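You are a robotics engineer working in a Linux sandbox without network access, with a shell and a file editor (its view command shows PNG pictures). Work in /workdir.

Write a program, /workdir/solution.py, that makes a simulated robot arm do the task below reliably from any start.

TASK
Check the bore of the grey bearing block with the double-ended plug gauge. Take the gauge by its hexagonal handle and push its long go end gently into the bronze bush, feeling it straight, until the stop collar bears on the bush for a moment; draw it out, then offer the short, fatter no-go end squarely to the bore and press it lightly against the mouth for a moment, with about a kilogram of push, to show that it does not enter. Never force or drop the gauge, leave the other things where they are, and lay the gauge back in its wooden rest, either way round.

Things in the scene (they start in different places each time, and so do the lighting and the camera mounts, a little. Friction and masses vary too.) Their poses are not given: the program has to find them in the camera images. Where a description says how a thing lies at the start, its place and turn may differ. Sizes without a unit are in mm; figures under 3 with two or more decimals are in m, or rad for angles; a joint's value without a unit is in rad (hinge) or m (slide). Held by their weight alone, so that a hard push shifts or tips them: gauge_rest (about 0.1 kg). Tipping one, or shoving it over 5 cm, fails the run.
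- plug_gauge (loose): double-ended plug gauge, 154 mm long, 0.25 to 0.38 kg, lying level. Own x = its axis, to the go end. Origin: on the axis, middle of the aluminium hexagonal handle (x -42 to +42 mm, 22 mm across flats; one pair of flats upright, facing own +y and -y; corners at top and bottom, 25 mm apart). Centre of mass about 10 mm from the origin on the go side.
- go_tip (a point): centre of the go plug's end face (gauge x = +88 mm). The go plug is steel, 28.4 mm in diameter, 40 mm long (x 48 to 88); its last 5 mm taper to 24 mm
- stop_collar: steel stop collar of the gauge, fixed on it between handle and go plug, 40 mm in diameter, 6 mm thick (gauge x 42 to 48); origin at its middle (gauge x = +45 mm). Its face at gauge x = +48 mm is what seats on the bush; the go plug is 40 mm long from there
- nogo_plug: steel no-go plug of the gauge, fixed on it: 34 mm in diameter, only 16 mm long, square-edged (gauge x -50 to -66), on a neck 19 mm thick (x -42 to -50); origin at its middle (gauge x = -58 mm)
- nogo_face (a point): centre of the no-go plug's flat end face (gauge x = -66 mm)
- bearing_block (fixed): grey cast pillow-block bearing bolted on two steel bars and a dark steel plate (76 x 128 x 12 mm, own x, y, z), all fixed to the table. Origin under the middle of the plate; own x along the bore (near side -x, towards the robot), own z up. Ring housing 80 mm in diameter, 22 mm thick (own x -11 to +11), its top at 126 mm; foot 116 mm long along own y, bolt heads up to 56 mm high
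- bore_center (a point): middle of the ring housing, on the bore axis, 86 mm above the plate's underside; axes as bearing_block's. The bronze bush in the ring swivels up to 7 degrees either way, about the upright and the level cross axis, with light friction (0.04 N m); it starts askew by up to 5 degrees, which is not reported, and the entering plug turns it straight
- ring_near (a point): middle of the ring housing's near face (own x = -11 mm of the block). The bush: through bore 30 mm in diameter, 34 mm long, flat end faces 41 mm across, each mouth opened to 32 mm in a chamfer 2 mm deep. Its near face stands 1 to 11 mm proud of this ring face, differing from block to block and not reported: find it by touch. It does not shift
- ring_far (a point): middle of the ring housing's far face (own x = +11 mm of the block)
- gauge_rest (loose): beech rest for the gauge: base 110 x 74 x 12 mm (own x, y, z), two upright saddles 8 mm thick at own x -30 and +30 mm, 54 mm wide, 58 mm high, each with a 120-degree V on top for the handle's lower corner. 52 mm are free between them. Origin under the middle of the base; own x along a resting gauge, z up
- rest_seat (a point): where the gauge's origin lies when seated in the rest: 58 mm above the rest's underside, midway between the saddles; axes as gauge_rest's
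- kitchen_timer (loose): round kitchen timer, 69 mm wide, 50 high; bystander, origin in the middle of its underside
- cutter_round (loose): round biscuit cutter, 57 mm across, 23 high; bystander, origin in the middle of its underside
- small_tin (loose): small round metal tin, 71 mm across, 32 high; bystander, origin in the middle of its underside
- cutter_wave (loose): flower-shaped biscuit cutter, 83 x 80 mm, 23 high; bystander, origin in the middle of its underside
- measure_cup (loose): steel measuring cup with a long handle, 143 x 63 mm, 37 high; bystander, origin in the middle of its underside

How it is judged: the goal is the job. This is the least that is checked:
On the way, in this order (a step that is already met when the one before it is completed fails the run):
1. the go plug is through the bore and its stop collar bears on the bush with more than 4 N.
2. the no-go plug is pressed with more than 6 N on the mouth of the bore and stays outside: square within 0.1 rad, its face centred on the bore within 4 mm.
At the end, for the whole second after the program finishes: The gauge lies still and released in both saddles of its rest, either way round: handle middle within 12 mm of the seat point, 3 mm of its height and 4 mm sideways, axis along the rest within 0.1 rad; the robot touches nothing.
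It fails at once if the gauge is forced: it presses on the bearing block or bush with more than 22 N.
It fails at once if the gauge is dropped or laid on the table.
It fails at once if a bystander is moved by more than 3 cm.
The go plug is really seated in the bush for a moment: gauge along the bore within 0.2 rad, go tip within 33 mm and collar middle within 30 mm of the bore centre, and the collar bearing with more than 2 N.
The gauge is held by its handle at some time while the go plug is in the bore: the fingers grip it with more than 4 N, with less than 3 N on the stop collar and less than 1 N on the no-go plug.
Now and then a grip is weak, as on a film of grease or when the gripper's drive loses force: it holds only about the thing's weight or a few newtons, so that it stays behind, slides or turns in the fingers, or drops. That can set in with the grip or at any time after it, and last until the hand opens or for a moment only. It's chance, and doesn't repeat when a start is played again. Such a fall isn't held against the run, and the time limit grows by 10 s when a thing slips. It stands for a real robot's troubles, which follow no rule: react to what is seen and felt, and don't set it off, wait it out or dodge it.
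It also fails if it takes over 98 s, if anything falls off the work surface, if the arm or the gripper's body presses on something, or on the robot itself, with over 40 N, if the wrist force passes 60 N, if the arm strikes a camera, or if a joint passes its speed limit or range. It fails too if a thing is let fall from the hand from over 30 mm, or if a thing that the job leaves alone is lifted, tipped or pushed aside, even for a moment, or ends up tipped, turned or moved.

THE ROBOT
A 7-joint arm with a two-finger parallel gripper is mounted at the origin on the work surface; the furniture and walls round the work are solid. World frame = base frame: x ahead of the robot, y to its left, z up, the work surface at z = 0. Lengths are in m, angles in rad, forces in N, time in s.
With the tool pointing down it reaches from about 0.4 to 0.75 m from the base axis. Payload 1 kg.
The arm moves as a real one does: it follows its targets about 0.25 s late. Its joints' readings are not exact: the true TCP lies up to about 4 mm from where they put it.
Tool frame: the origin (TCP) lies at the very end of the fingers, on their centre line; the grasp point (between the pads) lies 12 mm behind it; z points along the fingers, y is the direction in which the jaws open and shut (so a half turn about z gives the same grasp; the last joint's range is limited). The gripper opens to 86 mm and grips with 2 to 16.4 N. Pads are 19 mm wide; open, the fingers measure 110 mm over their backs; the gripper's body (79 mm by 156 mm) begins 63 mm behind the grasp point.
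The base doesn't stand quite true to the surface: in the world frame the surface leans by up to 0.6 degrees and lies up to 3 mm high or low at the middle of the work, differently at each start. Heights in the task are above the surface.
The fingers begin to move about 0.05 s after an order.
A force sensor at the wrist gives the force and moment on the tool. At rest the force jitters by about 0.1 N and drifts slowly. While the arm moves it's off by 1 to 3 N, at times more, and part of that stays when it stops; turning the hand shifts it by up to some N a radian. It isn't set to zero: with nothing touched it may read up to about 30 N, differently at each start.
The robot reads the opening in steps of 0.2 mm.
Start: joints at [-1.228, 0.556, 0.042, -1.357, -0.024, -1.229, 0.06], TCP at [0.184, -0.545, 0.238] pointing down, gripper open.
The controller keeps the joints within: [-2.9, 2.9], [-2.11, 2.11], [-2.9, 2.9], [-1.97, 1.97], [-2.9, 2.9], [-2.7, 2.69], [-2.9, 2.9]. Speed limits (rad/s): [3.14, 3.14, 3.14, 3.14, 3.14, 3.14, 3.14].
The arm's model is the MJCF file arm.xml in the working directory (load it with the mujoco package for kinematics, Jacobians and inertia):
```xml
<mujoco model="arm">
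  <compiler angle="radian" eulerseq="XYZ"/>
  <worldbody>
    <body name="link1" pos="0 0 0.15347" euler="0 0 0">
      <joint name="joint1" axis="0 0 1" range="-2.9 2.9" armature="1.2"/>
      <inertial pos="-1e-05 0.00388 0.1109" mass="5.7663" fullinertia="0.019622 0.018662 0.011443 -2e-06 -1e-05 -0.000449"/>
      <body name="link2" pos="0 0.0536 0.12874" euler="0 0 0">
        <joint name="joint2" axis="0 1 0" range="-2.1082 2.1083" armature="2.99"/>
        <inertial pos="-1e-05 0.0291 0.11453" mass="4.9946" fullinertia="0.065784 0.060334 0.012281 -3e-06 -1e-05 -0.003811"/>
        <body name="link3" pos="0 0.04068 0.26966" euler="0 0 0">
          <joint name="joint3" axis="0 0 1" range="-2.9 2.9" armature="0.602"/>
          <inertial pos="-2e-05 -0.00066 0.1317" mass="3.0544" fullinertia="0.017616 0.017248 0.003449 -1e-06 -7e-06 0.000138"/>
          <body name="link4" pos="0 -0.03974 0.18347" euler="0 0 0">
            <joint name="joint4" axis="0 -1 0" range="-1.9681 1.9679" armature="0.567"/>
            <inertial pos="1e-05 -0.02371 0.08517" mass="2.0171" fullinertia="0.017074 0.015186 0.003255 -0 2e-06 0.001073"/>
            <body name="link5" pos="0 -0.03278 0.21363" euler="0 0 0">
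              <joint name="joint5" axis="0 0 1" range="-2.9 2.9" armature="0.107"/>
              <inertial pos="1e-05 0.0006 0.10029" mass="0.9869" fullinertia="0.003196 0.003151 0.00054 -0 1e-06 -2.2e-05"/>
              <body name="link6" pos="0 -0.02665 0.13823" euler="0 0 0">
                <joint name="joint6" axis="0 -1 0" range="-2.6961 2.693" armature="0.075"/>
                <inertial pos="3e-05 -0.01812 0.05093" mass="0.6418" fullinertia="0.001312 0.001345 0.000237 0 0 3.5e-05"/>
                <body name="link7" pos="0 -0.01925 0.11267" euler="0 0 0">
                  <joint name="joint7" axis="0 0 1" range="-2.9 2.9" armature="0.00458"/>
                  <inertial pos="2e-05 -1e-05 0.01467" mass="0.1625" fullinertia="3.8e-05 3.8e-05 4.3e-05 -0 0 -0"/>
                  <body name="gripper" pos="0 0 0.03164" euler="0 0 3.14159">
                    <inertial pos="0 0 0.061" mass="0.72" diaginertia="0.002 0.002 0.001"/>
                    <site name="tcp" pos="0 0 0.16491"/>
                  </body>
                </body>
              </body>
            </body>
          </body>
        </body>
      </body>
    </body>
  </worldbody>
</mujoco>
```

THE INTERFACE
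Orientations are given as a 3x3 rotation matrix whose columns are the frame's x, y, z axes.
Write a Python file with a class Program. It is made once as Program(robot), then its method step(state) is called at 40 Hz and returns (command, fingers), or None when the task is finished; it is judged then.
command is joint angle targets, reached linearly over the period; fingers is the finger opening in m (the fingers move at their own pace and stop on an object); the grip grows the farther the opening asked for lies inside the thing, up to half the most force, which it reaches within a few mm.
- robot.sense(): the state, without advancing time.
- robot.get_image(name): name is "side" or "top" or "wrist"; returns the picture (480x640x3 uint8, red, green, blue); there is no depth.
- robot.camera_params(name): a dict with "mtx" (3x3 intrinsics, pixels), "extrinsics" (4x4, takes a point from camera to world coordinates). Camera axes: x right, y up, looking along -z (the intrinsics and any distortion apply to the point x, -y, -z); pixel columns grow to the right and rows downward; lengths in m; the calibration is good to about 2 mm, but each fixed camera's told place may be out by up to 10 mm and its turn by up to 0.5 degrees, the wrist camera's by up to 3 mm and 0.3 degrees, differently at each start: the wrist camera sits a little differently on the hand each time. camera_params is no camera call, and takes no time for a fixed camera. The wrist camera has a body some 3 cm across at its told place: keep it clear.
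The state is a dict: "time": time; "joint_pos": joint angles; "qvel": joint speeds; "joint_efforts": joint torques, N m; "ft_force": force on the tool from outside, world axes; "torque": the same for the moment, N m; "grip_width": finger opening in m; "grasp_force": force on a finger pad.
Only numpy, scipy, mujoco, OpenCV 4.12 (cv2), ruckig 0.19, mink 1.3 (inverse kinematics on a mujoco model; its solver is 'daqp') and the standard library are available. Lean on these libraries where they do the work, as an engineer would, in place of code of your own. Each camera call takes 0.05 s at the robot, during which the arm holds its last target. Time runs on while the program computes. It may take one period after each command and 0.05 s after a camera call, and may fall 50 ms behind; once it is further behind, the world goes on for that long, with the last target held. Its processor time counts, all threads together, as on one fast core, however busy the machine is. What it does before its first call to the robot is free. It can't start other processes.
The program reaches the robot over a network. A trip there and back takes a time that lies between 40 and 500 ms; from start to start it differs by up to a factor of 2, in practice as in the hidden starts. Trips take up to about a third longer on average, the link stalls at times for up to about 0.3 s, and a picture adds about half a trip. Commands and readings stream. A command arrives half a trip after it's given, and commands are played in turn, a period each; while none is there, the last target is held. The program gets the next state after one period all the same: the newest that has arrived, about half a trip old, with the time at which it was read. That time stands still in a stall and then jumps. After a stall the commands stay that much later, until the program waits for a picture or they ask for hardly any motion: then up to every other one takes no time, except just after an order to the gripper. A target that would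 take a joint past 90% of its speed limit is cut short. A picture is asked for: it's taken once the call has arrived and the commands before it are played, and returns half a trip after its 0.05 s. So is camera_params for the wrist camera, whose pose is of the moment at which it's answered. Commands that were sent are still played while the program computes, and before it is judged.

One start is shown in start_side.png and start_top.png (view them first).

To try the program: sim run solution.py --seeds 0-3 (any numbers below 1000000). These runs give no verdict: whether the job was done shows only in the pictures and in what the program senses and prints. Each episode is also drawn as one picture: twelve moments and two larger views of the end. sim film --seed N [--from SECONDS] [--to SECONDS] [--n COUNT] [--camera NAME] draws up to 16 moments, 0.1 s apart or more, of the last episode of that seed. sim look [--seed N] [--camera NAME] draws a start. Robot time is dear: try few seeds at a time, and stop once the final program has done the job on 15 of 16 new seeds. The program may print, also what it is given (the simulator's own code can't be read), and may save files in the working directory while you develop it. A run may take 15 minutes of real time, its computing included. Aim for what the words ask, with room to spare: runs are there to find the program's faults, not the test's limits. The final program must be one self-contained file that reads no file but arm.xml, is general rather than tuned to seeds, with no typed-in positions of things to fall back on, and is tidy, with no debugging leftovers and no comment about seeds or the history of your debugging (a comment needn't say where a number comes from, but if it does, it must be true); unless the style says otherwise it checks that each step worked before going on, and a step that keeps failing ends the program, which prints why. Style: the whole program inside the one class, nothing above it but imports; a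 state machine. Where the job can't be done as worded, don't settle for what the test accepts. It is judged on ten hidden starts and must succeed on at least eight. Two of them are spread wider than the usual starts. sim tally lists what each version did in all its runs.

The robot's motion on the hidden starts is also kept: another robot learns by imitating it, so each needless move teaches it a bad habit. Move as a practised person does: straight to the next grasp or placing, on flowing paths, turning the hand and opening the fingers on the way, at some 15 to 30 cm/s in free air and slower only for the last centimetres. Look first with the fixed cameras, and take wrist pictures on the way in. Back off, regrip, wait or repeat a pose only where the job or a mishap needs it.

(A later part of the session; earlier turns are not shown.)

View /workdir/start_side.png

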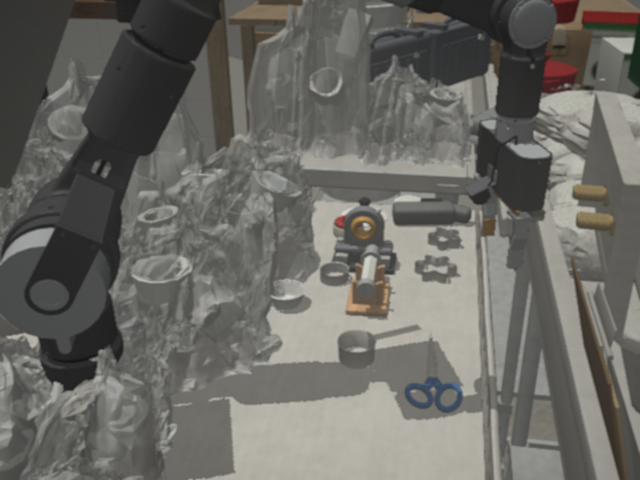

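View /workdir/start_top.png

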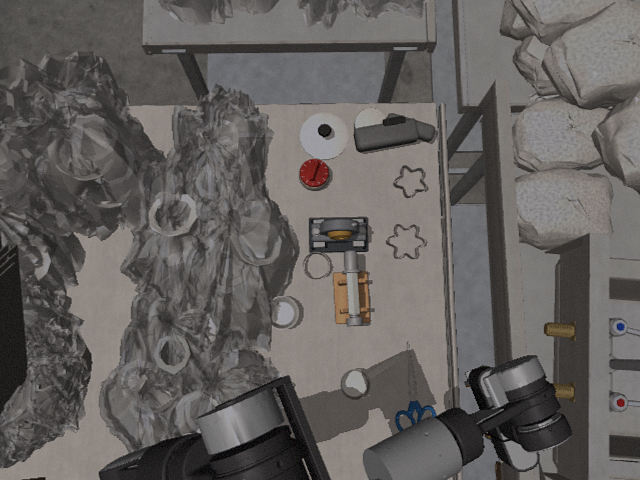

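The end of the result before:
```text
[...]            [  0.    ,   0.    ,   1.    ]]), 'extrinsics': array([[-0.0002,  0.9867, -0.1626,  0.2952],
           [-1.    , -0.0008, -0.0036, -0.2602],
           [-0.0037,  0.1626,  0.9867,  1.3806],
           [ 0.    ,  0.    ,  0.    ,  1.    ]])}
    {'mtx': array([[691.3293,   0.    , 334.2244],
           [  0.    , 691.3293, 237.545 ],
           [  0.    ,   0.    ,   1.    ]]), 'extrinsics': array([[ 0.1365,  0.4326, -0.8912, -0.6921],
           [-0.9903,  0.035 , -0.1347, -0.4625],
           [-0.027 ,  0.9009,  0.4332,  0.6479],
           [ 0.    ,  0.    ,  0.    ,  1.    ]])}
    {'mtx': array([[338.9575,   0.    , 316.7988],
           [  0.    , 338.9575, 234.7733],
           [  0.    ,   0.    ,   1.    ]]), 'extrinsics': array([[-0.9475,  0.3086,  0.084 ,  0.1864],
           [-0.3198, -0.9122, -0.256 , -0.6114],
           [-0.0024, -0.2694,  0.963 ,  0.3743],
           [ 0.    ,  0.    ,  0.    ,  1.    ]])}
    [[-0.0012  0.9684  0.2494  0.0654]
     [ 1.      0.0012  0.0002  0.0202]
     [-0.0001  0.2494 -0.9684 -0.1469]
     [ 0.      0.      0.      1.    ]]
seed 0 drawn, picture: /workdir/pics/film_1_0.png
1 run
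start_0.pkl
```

```bash
cd /workdir; for s in 6 7 8 9 10 11 12 13 14 15 16 17; do for c in top side; do sim look --seed $s --camera $c >/dev/null; done; done; python -c "
import cv2,numpy as np
ids=list(range(1,13))+list(range(14,38))
I=[cv2.imread(f'pics/look_{i}.png') for i in ids]
T=[cv2.resize(i[130:370,230:430],None,fx=1.6,fy=1.6,interpolation=cv2.INTER_CUBIC) for i in I[0::2]]
S=[cv2.resize(i[150:360,250:450],None,fx=1.6,fy=1.6,interpolation=cv2.INTER_CUBIC) for i in I[1::2]]
cv2.imwrite('t.png',np.vstack([np.hstack(T[k:k+6]) for k in (0,6,12)]))
cv2.imwrite('s.png',np.vstack([np.hstack(S[k:k+6]) for k in (0,6,12)]))
"
```

View /workdir/t.png

View /workdir/s.png

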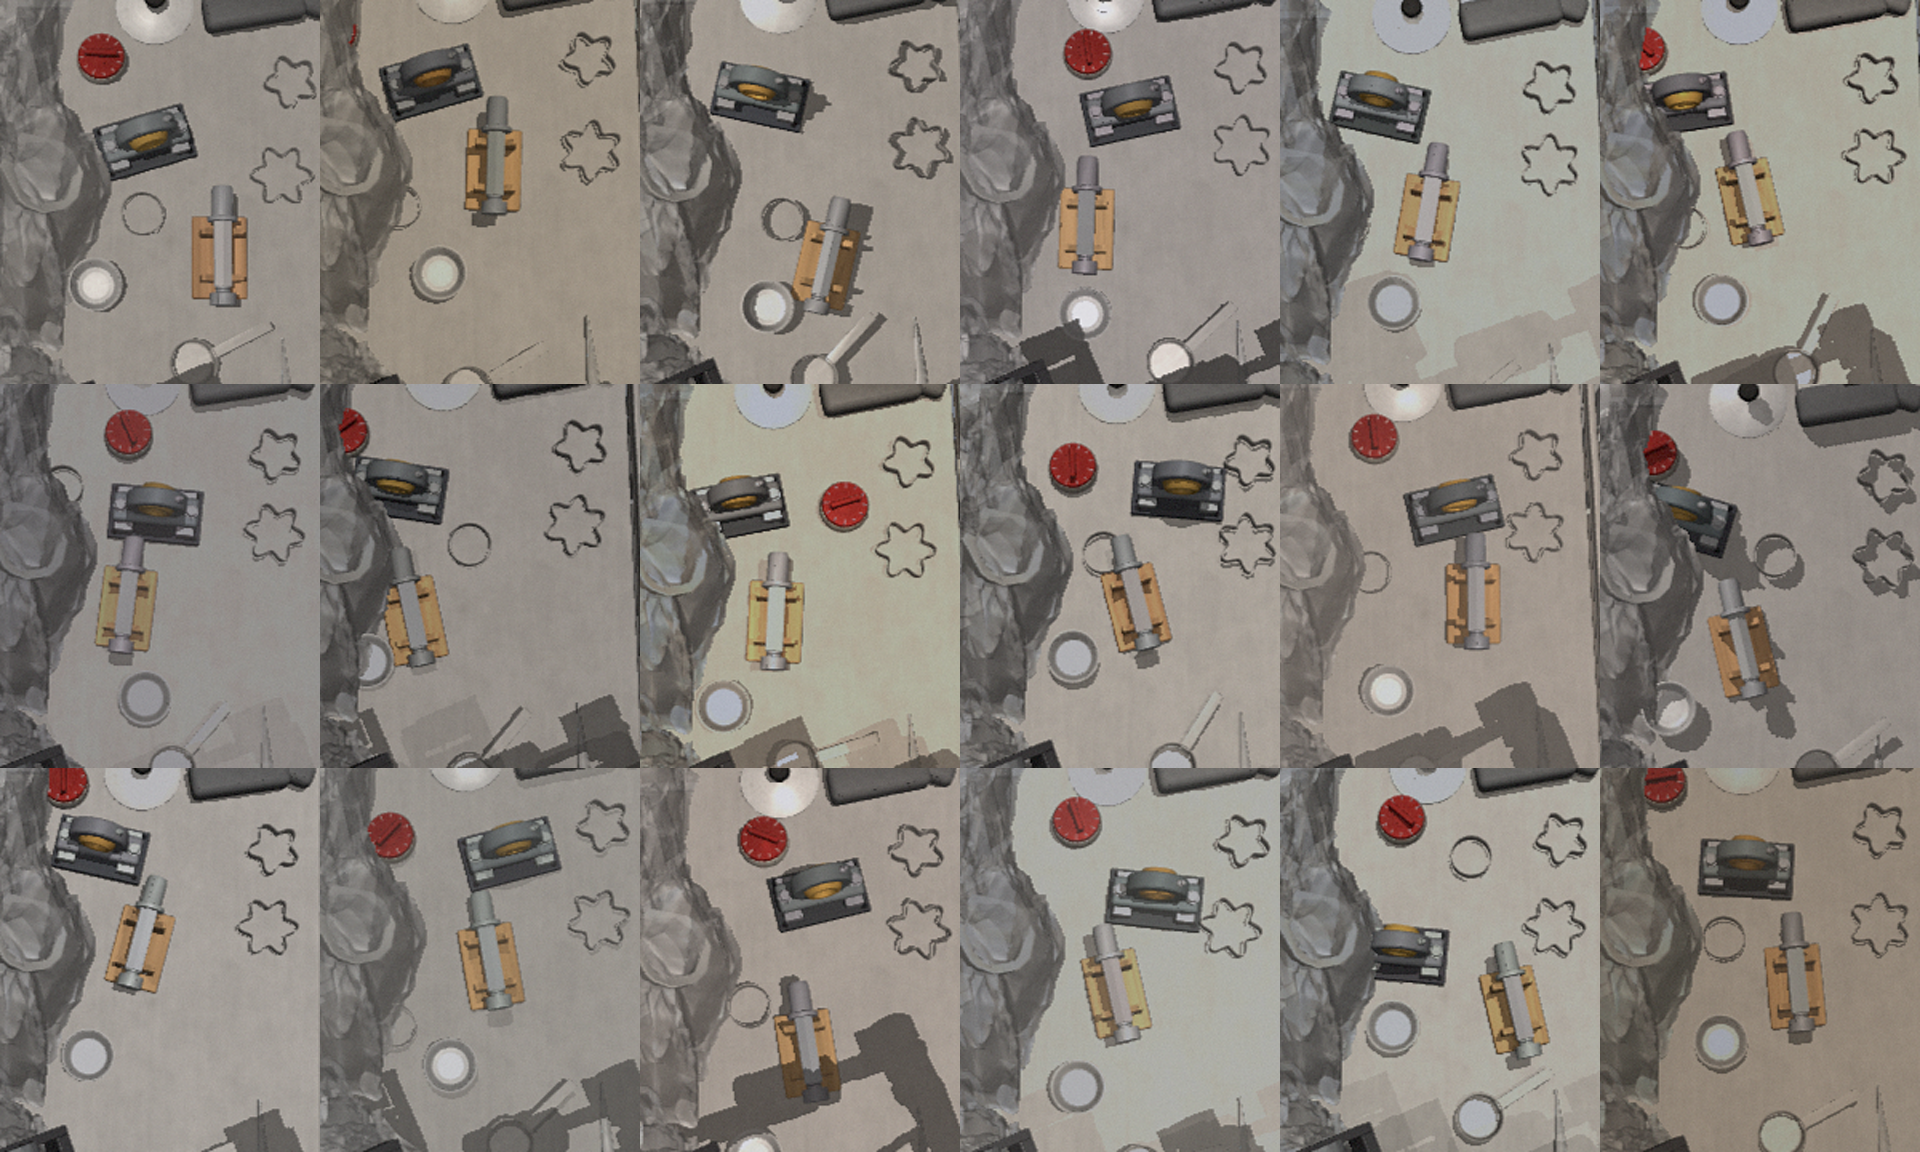

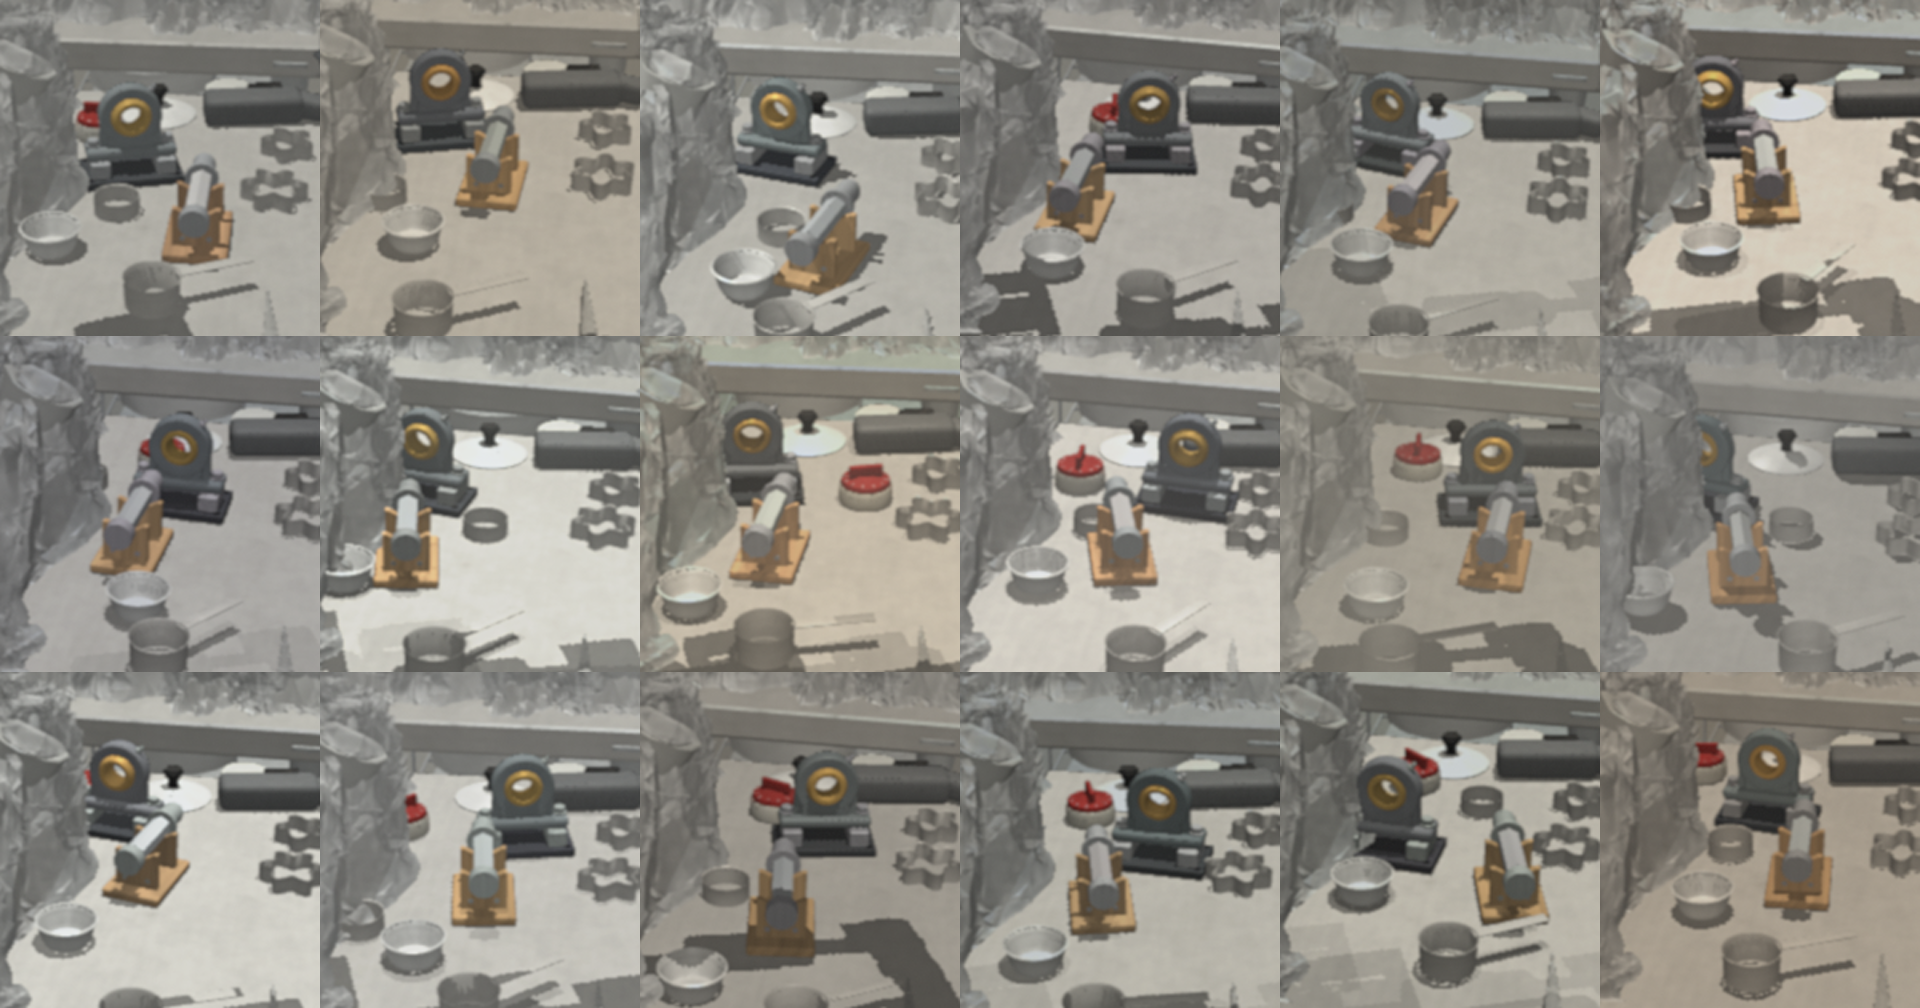

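```bash
cd /workdir; cat > coarse.py <<'E'
import cv2,numpy as np,pickle,time
D=pickle.load(open('d/start_0.pkl','rb'))
ids=list(range(1,13))+list(range(14,38))
I=[cv2.imread(f'pics/look_{i}.png')[...,::-1].copy() for i in ids][0::2]
K=D['top_p']['mtx'];E=D['top_p']['extrinsics']@np.diag([1,-1,-1,1.])
def plan(img,z,c=0.003):
    P=K@np.linalg.inv(E)[:3]
    H=P@np.array([[c,0,0.2],[0,c,-0.6],[0,0,z],[0,0,1]])
    return cv2.warpPerspective(img,H,(220,220),flags=cv2.WARP_INVERSE_MAP|cv2.INTER_LINEAR)
out=[]
for im in I:
    p=plan(im,0.012).astype(np.float32)+4
    L=np.log(p); L-=np.median(L.reshape(-1,3),0)
    warm=np.minimum(L[...,0]-L[...,2],2*(L[...,1]-L[...,2]))
    dark=-L.max(2)
    out.append(np.hstack([p[...,::-1].clip(0,255),np.dstack([np.clip(dark/0.8,0,1)*255,np.clip(warm/0.8,0,1)*255,np.clip(warm/0.8,0,1)*255])]))
cv2.imwrite('t.png',np.vstack([np.hstack(out[k:k+3]) for k in range(0,18,3)]))
E
python coarse.py; python -c "
import mink,inspect,ruckig
print(inspect.signature(mink.solve_ik),inspect.signature(mink.FrameTask),inspect.signature(mink.ConfigurationLimit),inspect.signature(mink.PostureTask))"
```

View /workdir/t.png

```text
(configuration: mink.configuration.Configuration, tasks: Sequence[mink.tasks.task.BaseTask], dt: float, solver: str, damping: float = 1e-12, safety_break: bool = False, limits: Optional[Sequence[mink.limits.limit.Limit]] = None, constraints: Optional[Sequence[mink.tasks.task.Task]] = None, **kwargs) -> numpy.ndarray (frame_name: 'str | int', frame_type: 'str', position_cost: 'npt.ArrayLike', orientation_cost: 'npt.ArrayLike', gain: 'float' = 1.0, lm_damping: 'float' = 0.0) (model: mujoco._structs.MjModel, gain: float = 0.95, min_distance_from_limits: float = 0.0) (model: 'mujoco.MjModel', cost: 'npt.ArrayLike', gain: 'float' = 1.0, lm_damping: 'float' = 0.0)
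[ WARN:0@0.475] global loadsave.cpp:1063 imwrite_ Unsupported depth image for selected encoder is fallbacked to CV_8U.
```

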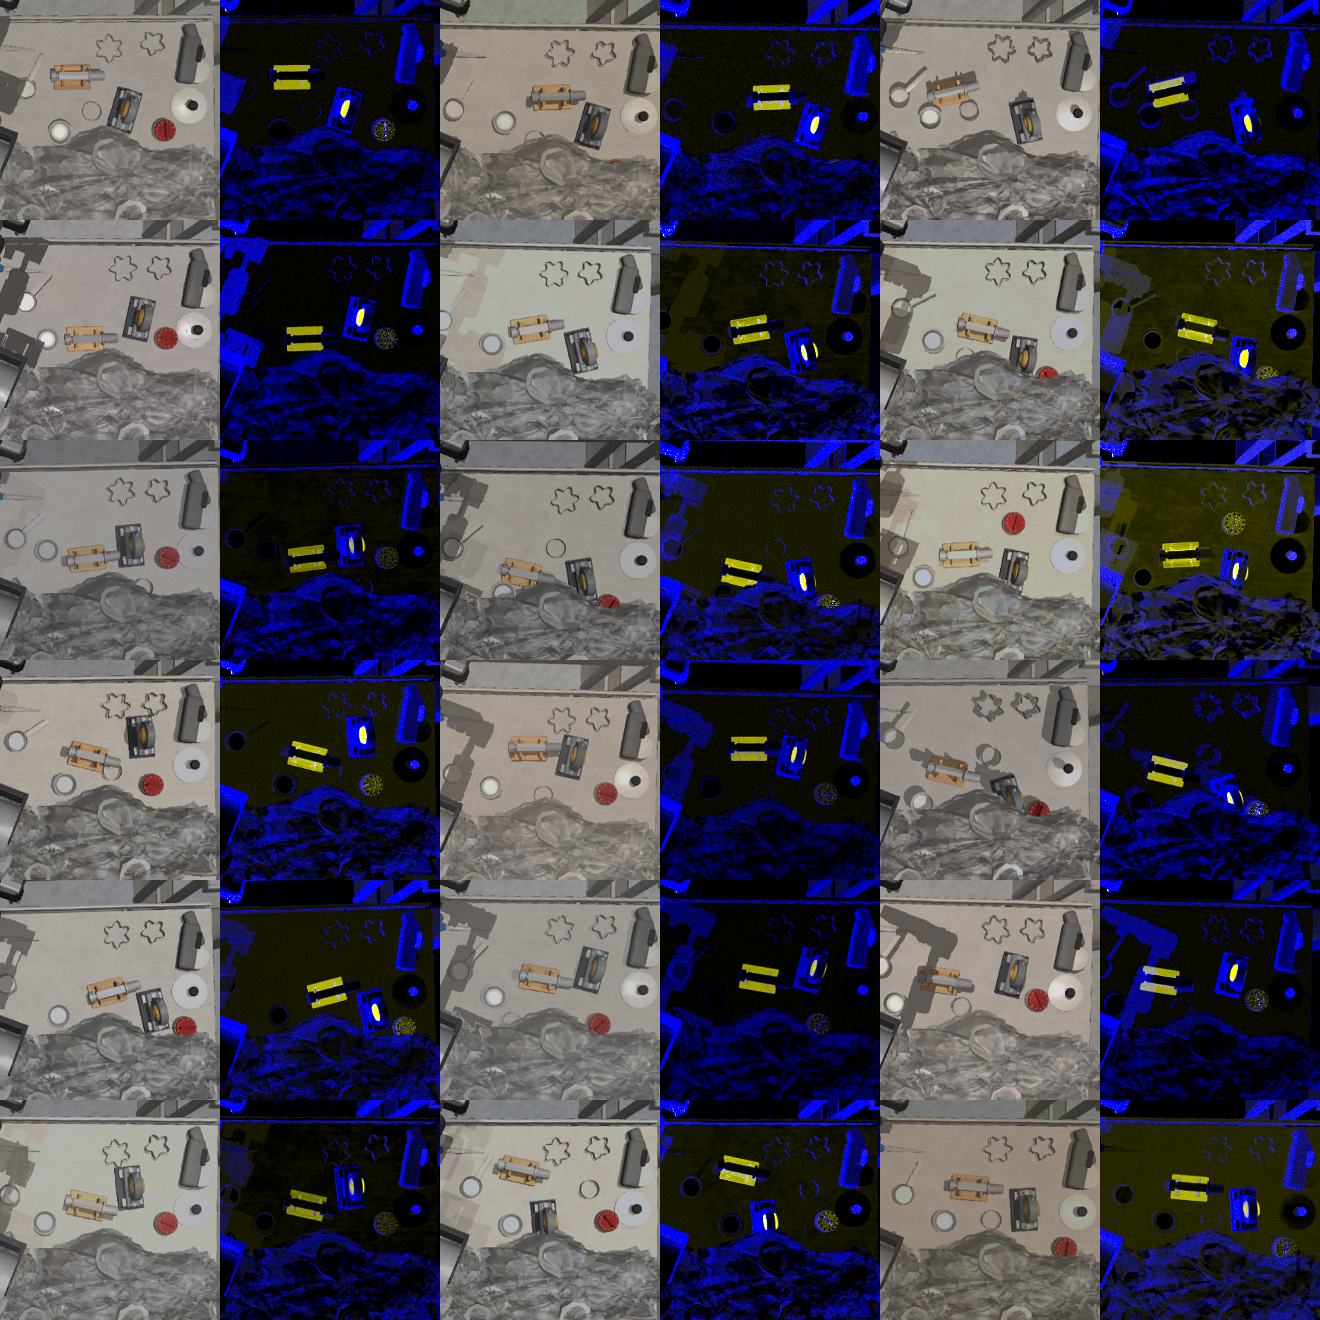

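```bash
cd /workdir; cat > p1.py <<'E'
import numpy as np, mujoco, pickle, glob, cv2, mink, ruckig
class Program:
    def __init__(s, robot):
        s.r=robot
        s.m=mujoco.MjModel.from_xml_path('arm.xml'); s.d=mujoco.MjData(s.m)
        s.cfg=mink.Configuration(s.m)
        s.task=mink.FrameTask('tcp','site',1.0,0.3)
        s.post=mink.PostureTask(s.m,cost=np.array([0,0,1,0,0,0,0])*2e-3,gain=0.05); s.post.set_target(np.zeros(7))
        s.lim=[mink.ConfigurationLimit(s.m,gain=0.3,min_distance_from_limits=0.04)]
        s.g=s.run(); s.log=[]; s.D={'pics':[]}; s.w=0.086
    def fk(s,q):
        s.d.qpos[:]=q; mujoco.mj_kinematics(s.m,s.d)
        T=np.eye(4);T[:3,:3]=s.d.site_xmat[0].reshape(3,3);T[:3,3]=s.d.site_xpos[0];return T
    def step(s,st):
        s.st=st
        try: next(s.g)
        except StopIteration:
            s.D['log']=s.log
            pickle.dump(s.D,open('d/p1_%d.pkl'%int(abs(s.D['top_p']['extrinsics'][0,3])*1e6),'wb')); print(int(abs(s.D['top_p']['extrinsics'][0,3])*1e6)); return None
        c,n=np.cos(s.x[3]),np.sin(s.x[3]);T=np.eye(4);T[:3,:3]=[[c,n,0],[n,-c,0],[0,0,-1]];T[:3,3]=s.x[:3]
        s.task.set_target(mink.SE3.from_matrix(T))
        for _ in range(2): s.cfg.integrate_inplace(mink.solve_ik(s.cfg,[s.task,s.post],1.,'daqp',1e-6,limits=s.lim),1.)
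        s.log.append((dict(st),s.cfg.q.copy(),s.x.copy(),s.w))
        return s.cfg.q.copy(),s.w
    def move(s,x,v=0.25):
        o=ruckig.Ruckig(4,0.025);i=ruckig.InputParameter(4);u=ruckig.OutputParameter(4)
        i.current_position=list(s.x);i.target_position=list(x);i.max_velocity=[v]*3+[1.8];i.max_acceleration=[.8]*3+[4];i.max_jerk=[5]*3+[25]
        i.synchronization=ruckig.Synchronization.Phase
        while True:
            r=o.update(i,u);u.pass_to_input(i);s.x=np.array(u.new_position);yield
            if r!=ruckig.Result.Working:break
    def pic(s,n=24):
        for _ in range(n): yield
        im=s.r.get_image('wrist');st=s.r.sense();p=s.r.camera_params('wrist');s.D['pics'].append((im,st,p,s.r.sense()))
    def run(s):
        for c in('top','side'): s.D[c]=s.r.get_image(c);s.D[c+'_p']=s.r.camera_params(c)
        K=s.D['top_p']['mtx'];E=s.D['top_p']['extrinsics']@np.diag([1,-1,-1,1.]);P=K@np.linalg.inv(E)[:3];c=.003
        def maps(z):
            H=P@np.array([[c,0,0.2],[0,c,-0.55],[0,0,z],[0,0,1]])
            L=np.log(cv2.warpPerspective(cv2.blur(s.D['top'],(3,3)),H,(200,170),flags=cv2.WARP_INVERSE_MAP|1).astype(np.float32)+8);L-=np.median(L.reshape(-1,3),0)
            return (np.minimum(L[...,0]-L[...,2],2*(L[...,1]-L[...,2]))>.33).astype(np.float32),np.clip(-L.max(2)/.6,0,1)
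        w,d=maps(.012);w2,_=maps(.086)
        g=np.mgrid[-30:31,-30:31]*c;best=[(-1e9,),(-1e9,)]
        for a in np.radians(np.arange(-45,46,3)):
            X=g[1]*np.cos(a)+g[0]*np.sin(a);Y=-g[1]*np.sin(a)+g[0]*np.cos(a)
            box=lambda x,y,o=0:((abs(X-o)<x)&(abs(Y)<y)).astype(np.float32)
            S=[cv2.filter2D(w,-1,2*(box(.055,.037)-box(.055,.012))-box(.065,.047)),
               cv2.filter2D(d,-1,2*box(.038,.064)-box(.05,.076))+3*cv2.filter2D(w2,-1,2*box(.01,.022,-.015)-box(.04,.06))]
            for k in(0,1):
                _,v,_,l=cv2.minMaxLoc(S[k]);best[k]=max(best[k],(v,.2+l[0]*c,-.55+l[1]*c,a))
        print(best);s.D['best']=best
        q=s.st['joint_pos'];s.cfg.update(q);T=s.fk(q);s.x=np.r_[T[:3,3],np.arctan2(T[1,0],T[0,0])]
        _,x,y,a=best[0];_,bx,by,b=best[1];s.w=.06
        yield from s.move([x,y,.15,a]);yield from s.pic()
        yield from s.move([x+.01,y,.095,a]);yield from s.pic()
        s.w=.022
        yield from s.move([bx-.12*np.cos(b),by-.12*np.sin(b),.13,b]);yield from s.pic()
        yield from s.move([bx-.105*np.cos(b),by-.105*np.sin(b),.095,b]);yield from s.pic()
        yield from s.move([bx-.105*np.cos(b),by-.105*np.sin(b),.10,b-np.pi]);yield from s.pic()
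E
sim run p1.py --seeds 5; sim run p1.py --seeds 11;sim run p1.py --seeds 2; ls d
```

```text
seed 5: ran (12.57 s, 0.14 s of it while the program computed)
  peaks (forces smoothed over 0.04 s; joint_speed as a share of its limit): {'wrist_N': 2.0, 'joint_speed': 0.57}
  printed:
    [(455.0, 0.47900000000000004, -0.29200000000000004, np.float64(0.20943951023931956)), (823.8861083984375, 0.617, -0.20800000000000002, np.float64(0.05235987755982989))]
    268709
seed 5 drawn, picture: /workdir/pics/film_2_5.png
1 run
seed 11: ran (12.72 s, 0.14 s of it while the program computed)
  peaks (forces smoothed over 0.04 s; joint_speed as a share of its limit): {'wrist_N': 3.88, 'joint_speed': 0.82}
  printed:
    [(493.0, 0.395, -0.28, np.float64(0.2617993877991494)), (634.5380859375, 0.203, -0.16000000000000003, np.float64(-0.3665191429188092))]
    261863
seed 11 drawn, picture: /workdir/pics/film_3_11.png
1 run
seed 2: ran (11.97 s, 0.17 s of it while the program computed)
  peaks (forces smoothed over 0.04 s; joint_speed as a share of its limit): {'wrist_N': 1.09, 'joint_speed': 0.57}
  printed:
    [(487.0, 0.386, -0.3340000000000001, np.float64(-0.2617993877991494)), (819.4965209960938, 0.623, -0.25300000000000006, np.float64(-0.2617993877991494))]
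    277073
seed 2 drawn, picture: /workdir/pics/film_4_2.png
1 run
p1_261863.pkl
p1_268709.pkl
p1_277073.pkl
start_0.pkl
```

```bash
cd /workdir; mv d/p1_268709.pkl d/p1_5.pkl; mv d/p1_261863.pkl d/p1_11.pkl; mv d/p1_277073.pkl d/p1_2.pkl; python -c "
import matplotlib" ; python -c "
import cv2,numpy as np,pickle
R=[]
for s in (5,2,11):
    D=pickle.load(open(f'd/p1_{s}.pkl','rb'))
    R.append(np.vstack([p[0][...,::-1] for p in D['pics']]))
cv2.imwrite('t.png',np.hstack(R))
"
```

View /workdir/t.png

```text
Traceback (most recent call last):
  File "<string>", line 2, in <module>
    import matplotlib
ModuleNotFoundError: No module named 'matplotlib'
```

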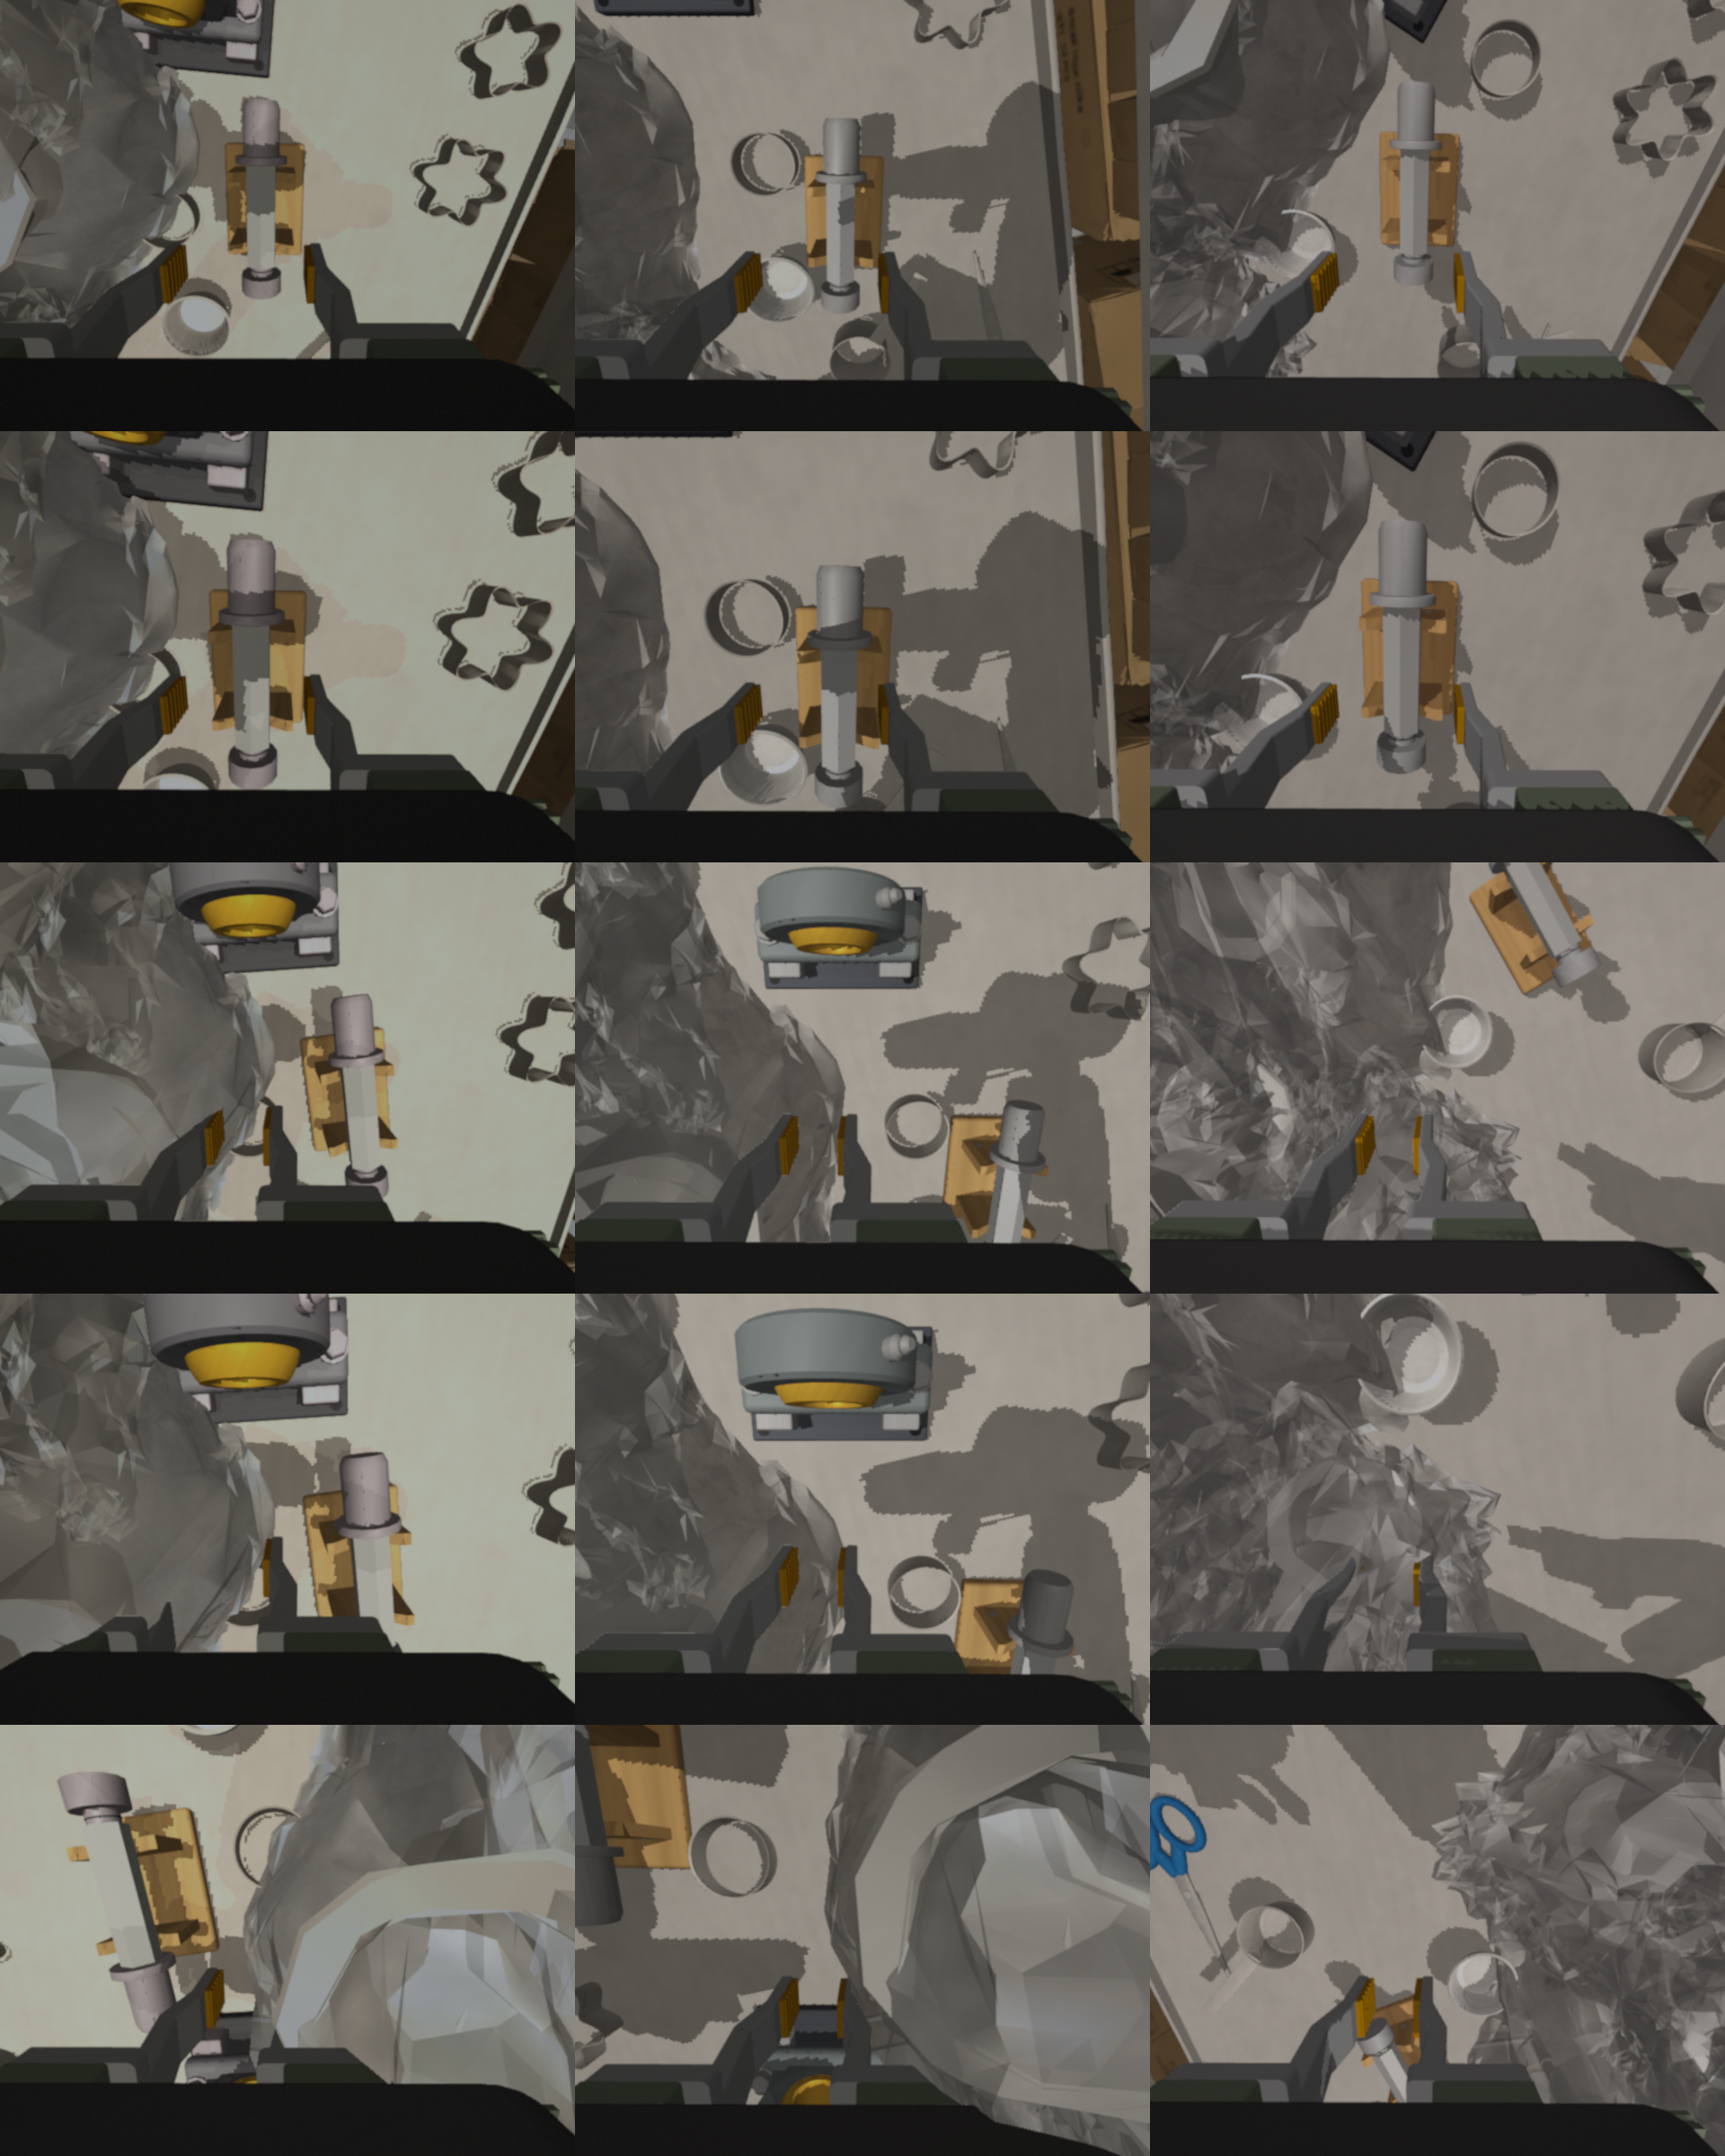

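```bash
cd /workdir; cat > util.py <<'E'
import cv2,numpy as np,pickle,mujoco
from scipy.spatial.transform import Rotation as Rot
np.set_printoptions(precision=4,suppress=True,linewidth=170)
m=mujoco.MjModel.from_xml_path('arm.xml'); d=mujoco.MjData(m)
def fk(q):
    d.qpos[:]=q; mujoco.mj_kinematics(m,d)
    T=np.eye(4);T[:3,:3]=d.site_xmat[0].reshape(3,3);T[:3,3]=d.site_xpos[0];return T
def plot(t,panels,W=1500,H=210,marks=()):
    out=[];C=[(0,0,220),(0,150,0),(220,0,0),(0,0,0),(200,0,200),(0,170,200),(150,150,0)]
    X=lambda v:(60+(np.asarray(v)-t[0])/(t[-1]-t[0])*(W-70))
    for name,Y in panels:
        Y=np.asarray(Y,float).reshape(len(t),-1);im=np.full((H,W,3),255,np.uint8);lo,hi=Y.min(),Y.max()+1e-9
        f=lambda v:H-15-(v-lo)/(hi-lo)*(H-30)
        st=10**np.floor(np.log10((hi-lo)/2.5));st*=[1,2,5][int((hi-lo)/st>7)+int((hi-lo)/st>14)]
        for v in np.arange(np.ceil(lo/st),hi/st)*st:
            cv2.line(im,(60,int(f(v))),(W,int(f(v))),(215,215,215));cv2.putText(im,'%.4g'%v,(2,int(f(v))+4),0,.4,(0,0,0))
        for v in range(int(t[0])+1,int(t[-1])+1):
            cv2.line(im,(int(X(v)),0),(int(X(v)),H),(230,230,230));cv2.putText(im,str(v),(int(X(v)),H-2),0,.35,(0,0,0))
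        for k,(v,n) in enumerate(marks):
            if t[0]<=v<=t[-1]:
                cv2.line(im,(int(X(v)),0),(int(X(v)),H),(120,120,120))
                if not out: cv2.putText(im,n,(int(X(v)),26+12*(k%3)),0,.4,(0,0,0))
        for k in range(Y.shape[1]): cv2.polylines(im,[np.c_[X(t),f(Y[:,k])].astype(np.int32)],False,C[k],1,cv2.LINE_AA)
        cv2.putText(im,name,(70,12),0,.5,(0,0,0));out.append(im)
    return np.vstack(out)
E
python -c "
from util import *
for s in (5,11,2):
    D=pickle.load(open(f'd/p1_{s}.pkl','rb'))
    for im,st,p,st2 in D['pics']:
        X=np.linalg.inv(fk(st2['joint_pos']))@p['extrinsics'];print(st['time'],st2['time'],X[:3,3]*1e3,Rot.from_matrix(X[:3,:3]).as_euler('xyz',degrees=True),fk(st['joint_pos'])[:3,3])
    print(p['mtx'].ravel())
L=D['log'];t=np.array([l[0]['time'] for l in L]);P=np.array([fk(l[0]['joint_pos'])[:3,3] for l in L]);C=np.array([l[2] for l in L])
cv2.imwrite('t.png',plot(t,[('xy',np.c_[P[:,0],C[:,0]]),('err mm',np.clip((P-C[:,:3])*1e3,-6,6)),('qerr mrad',np.clip([(l[0]['joint_pos']-l[1])*1e3 for l in L],-10,10)),('F',[l[0]['ft_force']-L[0][0]['ft_force'] for l in L]),('M',[l[0]['torque']-L[0][0]['torque'] for l in L]),('q',[l[1] for l in L]),('w',[[l[0]['grip_width'],l[3]] for l in L])]))
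"
```

View /workdir/t.png

```text
2.9583 3.0583 [  65.1558   20.0206 -145.3676] [165.3798  -0.0283  90.0592] [ 0.4789 -0.2923  0.15  ]
4.6 4.7 [  65.161    20.0189 -145.3756] [165.3809  -0.028   90.0583] [ 0.4891 -0.2921  0.0952]
6.3167 6.4167 [  65.1593   20.019  -145.3762] [165.3807  -0.0278  90.0587] [ 0.497  -0.2144  0.1299]
7.8417 7.9417 [  65.1622   20.0124 -145.3695] [165.3805  -0.0285  90.0581] [ 0.5124 -0.2131  0.095 ]
11.1167 11.2167 [  65.1559   20.0272 -145.3655] [165.3803  -0.0278  90.0578] [ 0.5122 -0.2136  0.1   ]
[338.9575   0.     316.7988   0.     338.9575 234.7733   0.       0.       1.    ]
2.6583 2.7167 [  65.1576   20.019  -145.3721] [165.3802  -0.0284  90.0588] [ 0.3936 -0.2796  0.1494]
4.1833 4.2417 [  65.1648   20.0229 -145.3776] [165.3808  -0.0273  90.0586] [ 0.4051 -0.2801  0.0952]
6.7333 6.7917 [  65.1591   20.0184 -145.3707] [165.3796  -0.028   90.0584] [ 0.2926 -0.1477  0.1785]
8.1583 8.2167 [  65.2507   19.9798 -145.7177] [165.4513   0.0168  90.0397] [ 0.2383 -0.1562  0.1098]
11.3417 11.4 [  65.1224   19.9908 -145.3776] [165.3779  -0.0314  90.0518] [ 0.2537 -0.2345  0.1599]
[338.9575   0.     316.7988   0.     338.9575 234.7733   0.       0.       1.    ]
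2.5417 2.6083 [  65.1615   20.0195 -145.375 ] [165.3807  -0.028   90.0589] [ 0.3845 -0.3333  0.1492]
4.1 4.175 [  65.1566   20.0241 -145.3799] [165.3807  -0.028   90.0587] [ 0.3961 -0.3341  0.0952]
5.8917 5.9667 [  65.15     20.0385 -145.3673] [165.3801  -0.0286  90.0607] [ 0.5068 -0.2222  0.1299]
7.3583 7.4333 [  65.1568   20.0187 -145.3728] [165.3804  -0.0286  90.0587] [ 0.5217 -0.2257  0.0951]
10.5667 10.6417 [  65.1665   20.0145 -145.3609] [165.382   -0.0285  90.0594] [ 0.5217 -0.2258  0.1   ]
[338.9575   0.     316.7988   0.     338.9575 234.7733   0.       0.       1.    ]
```

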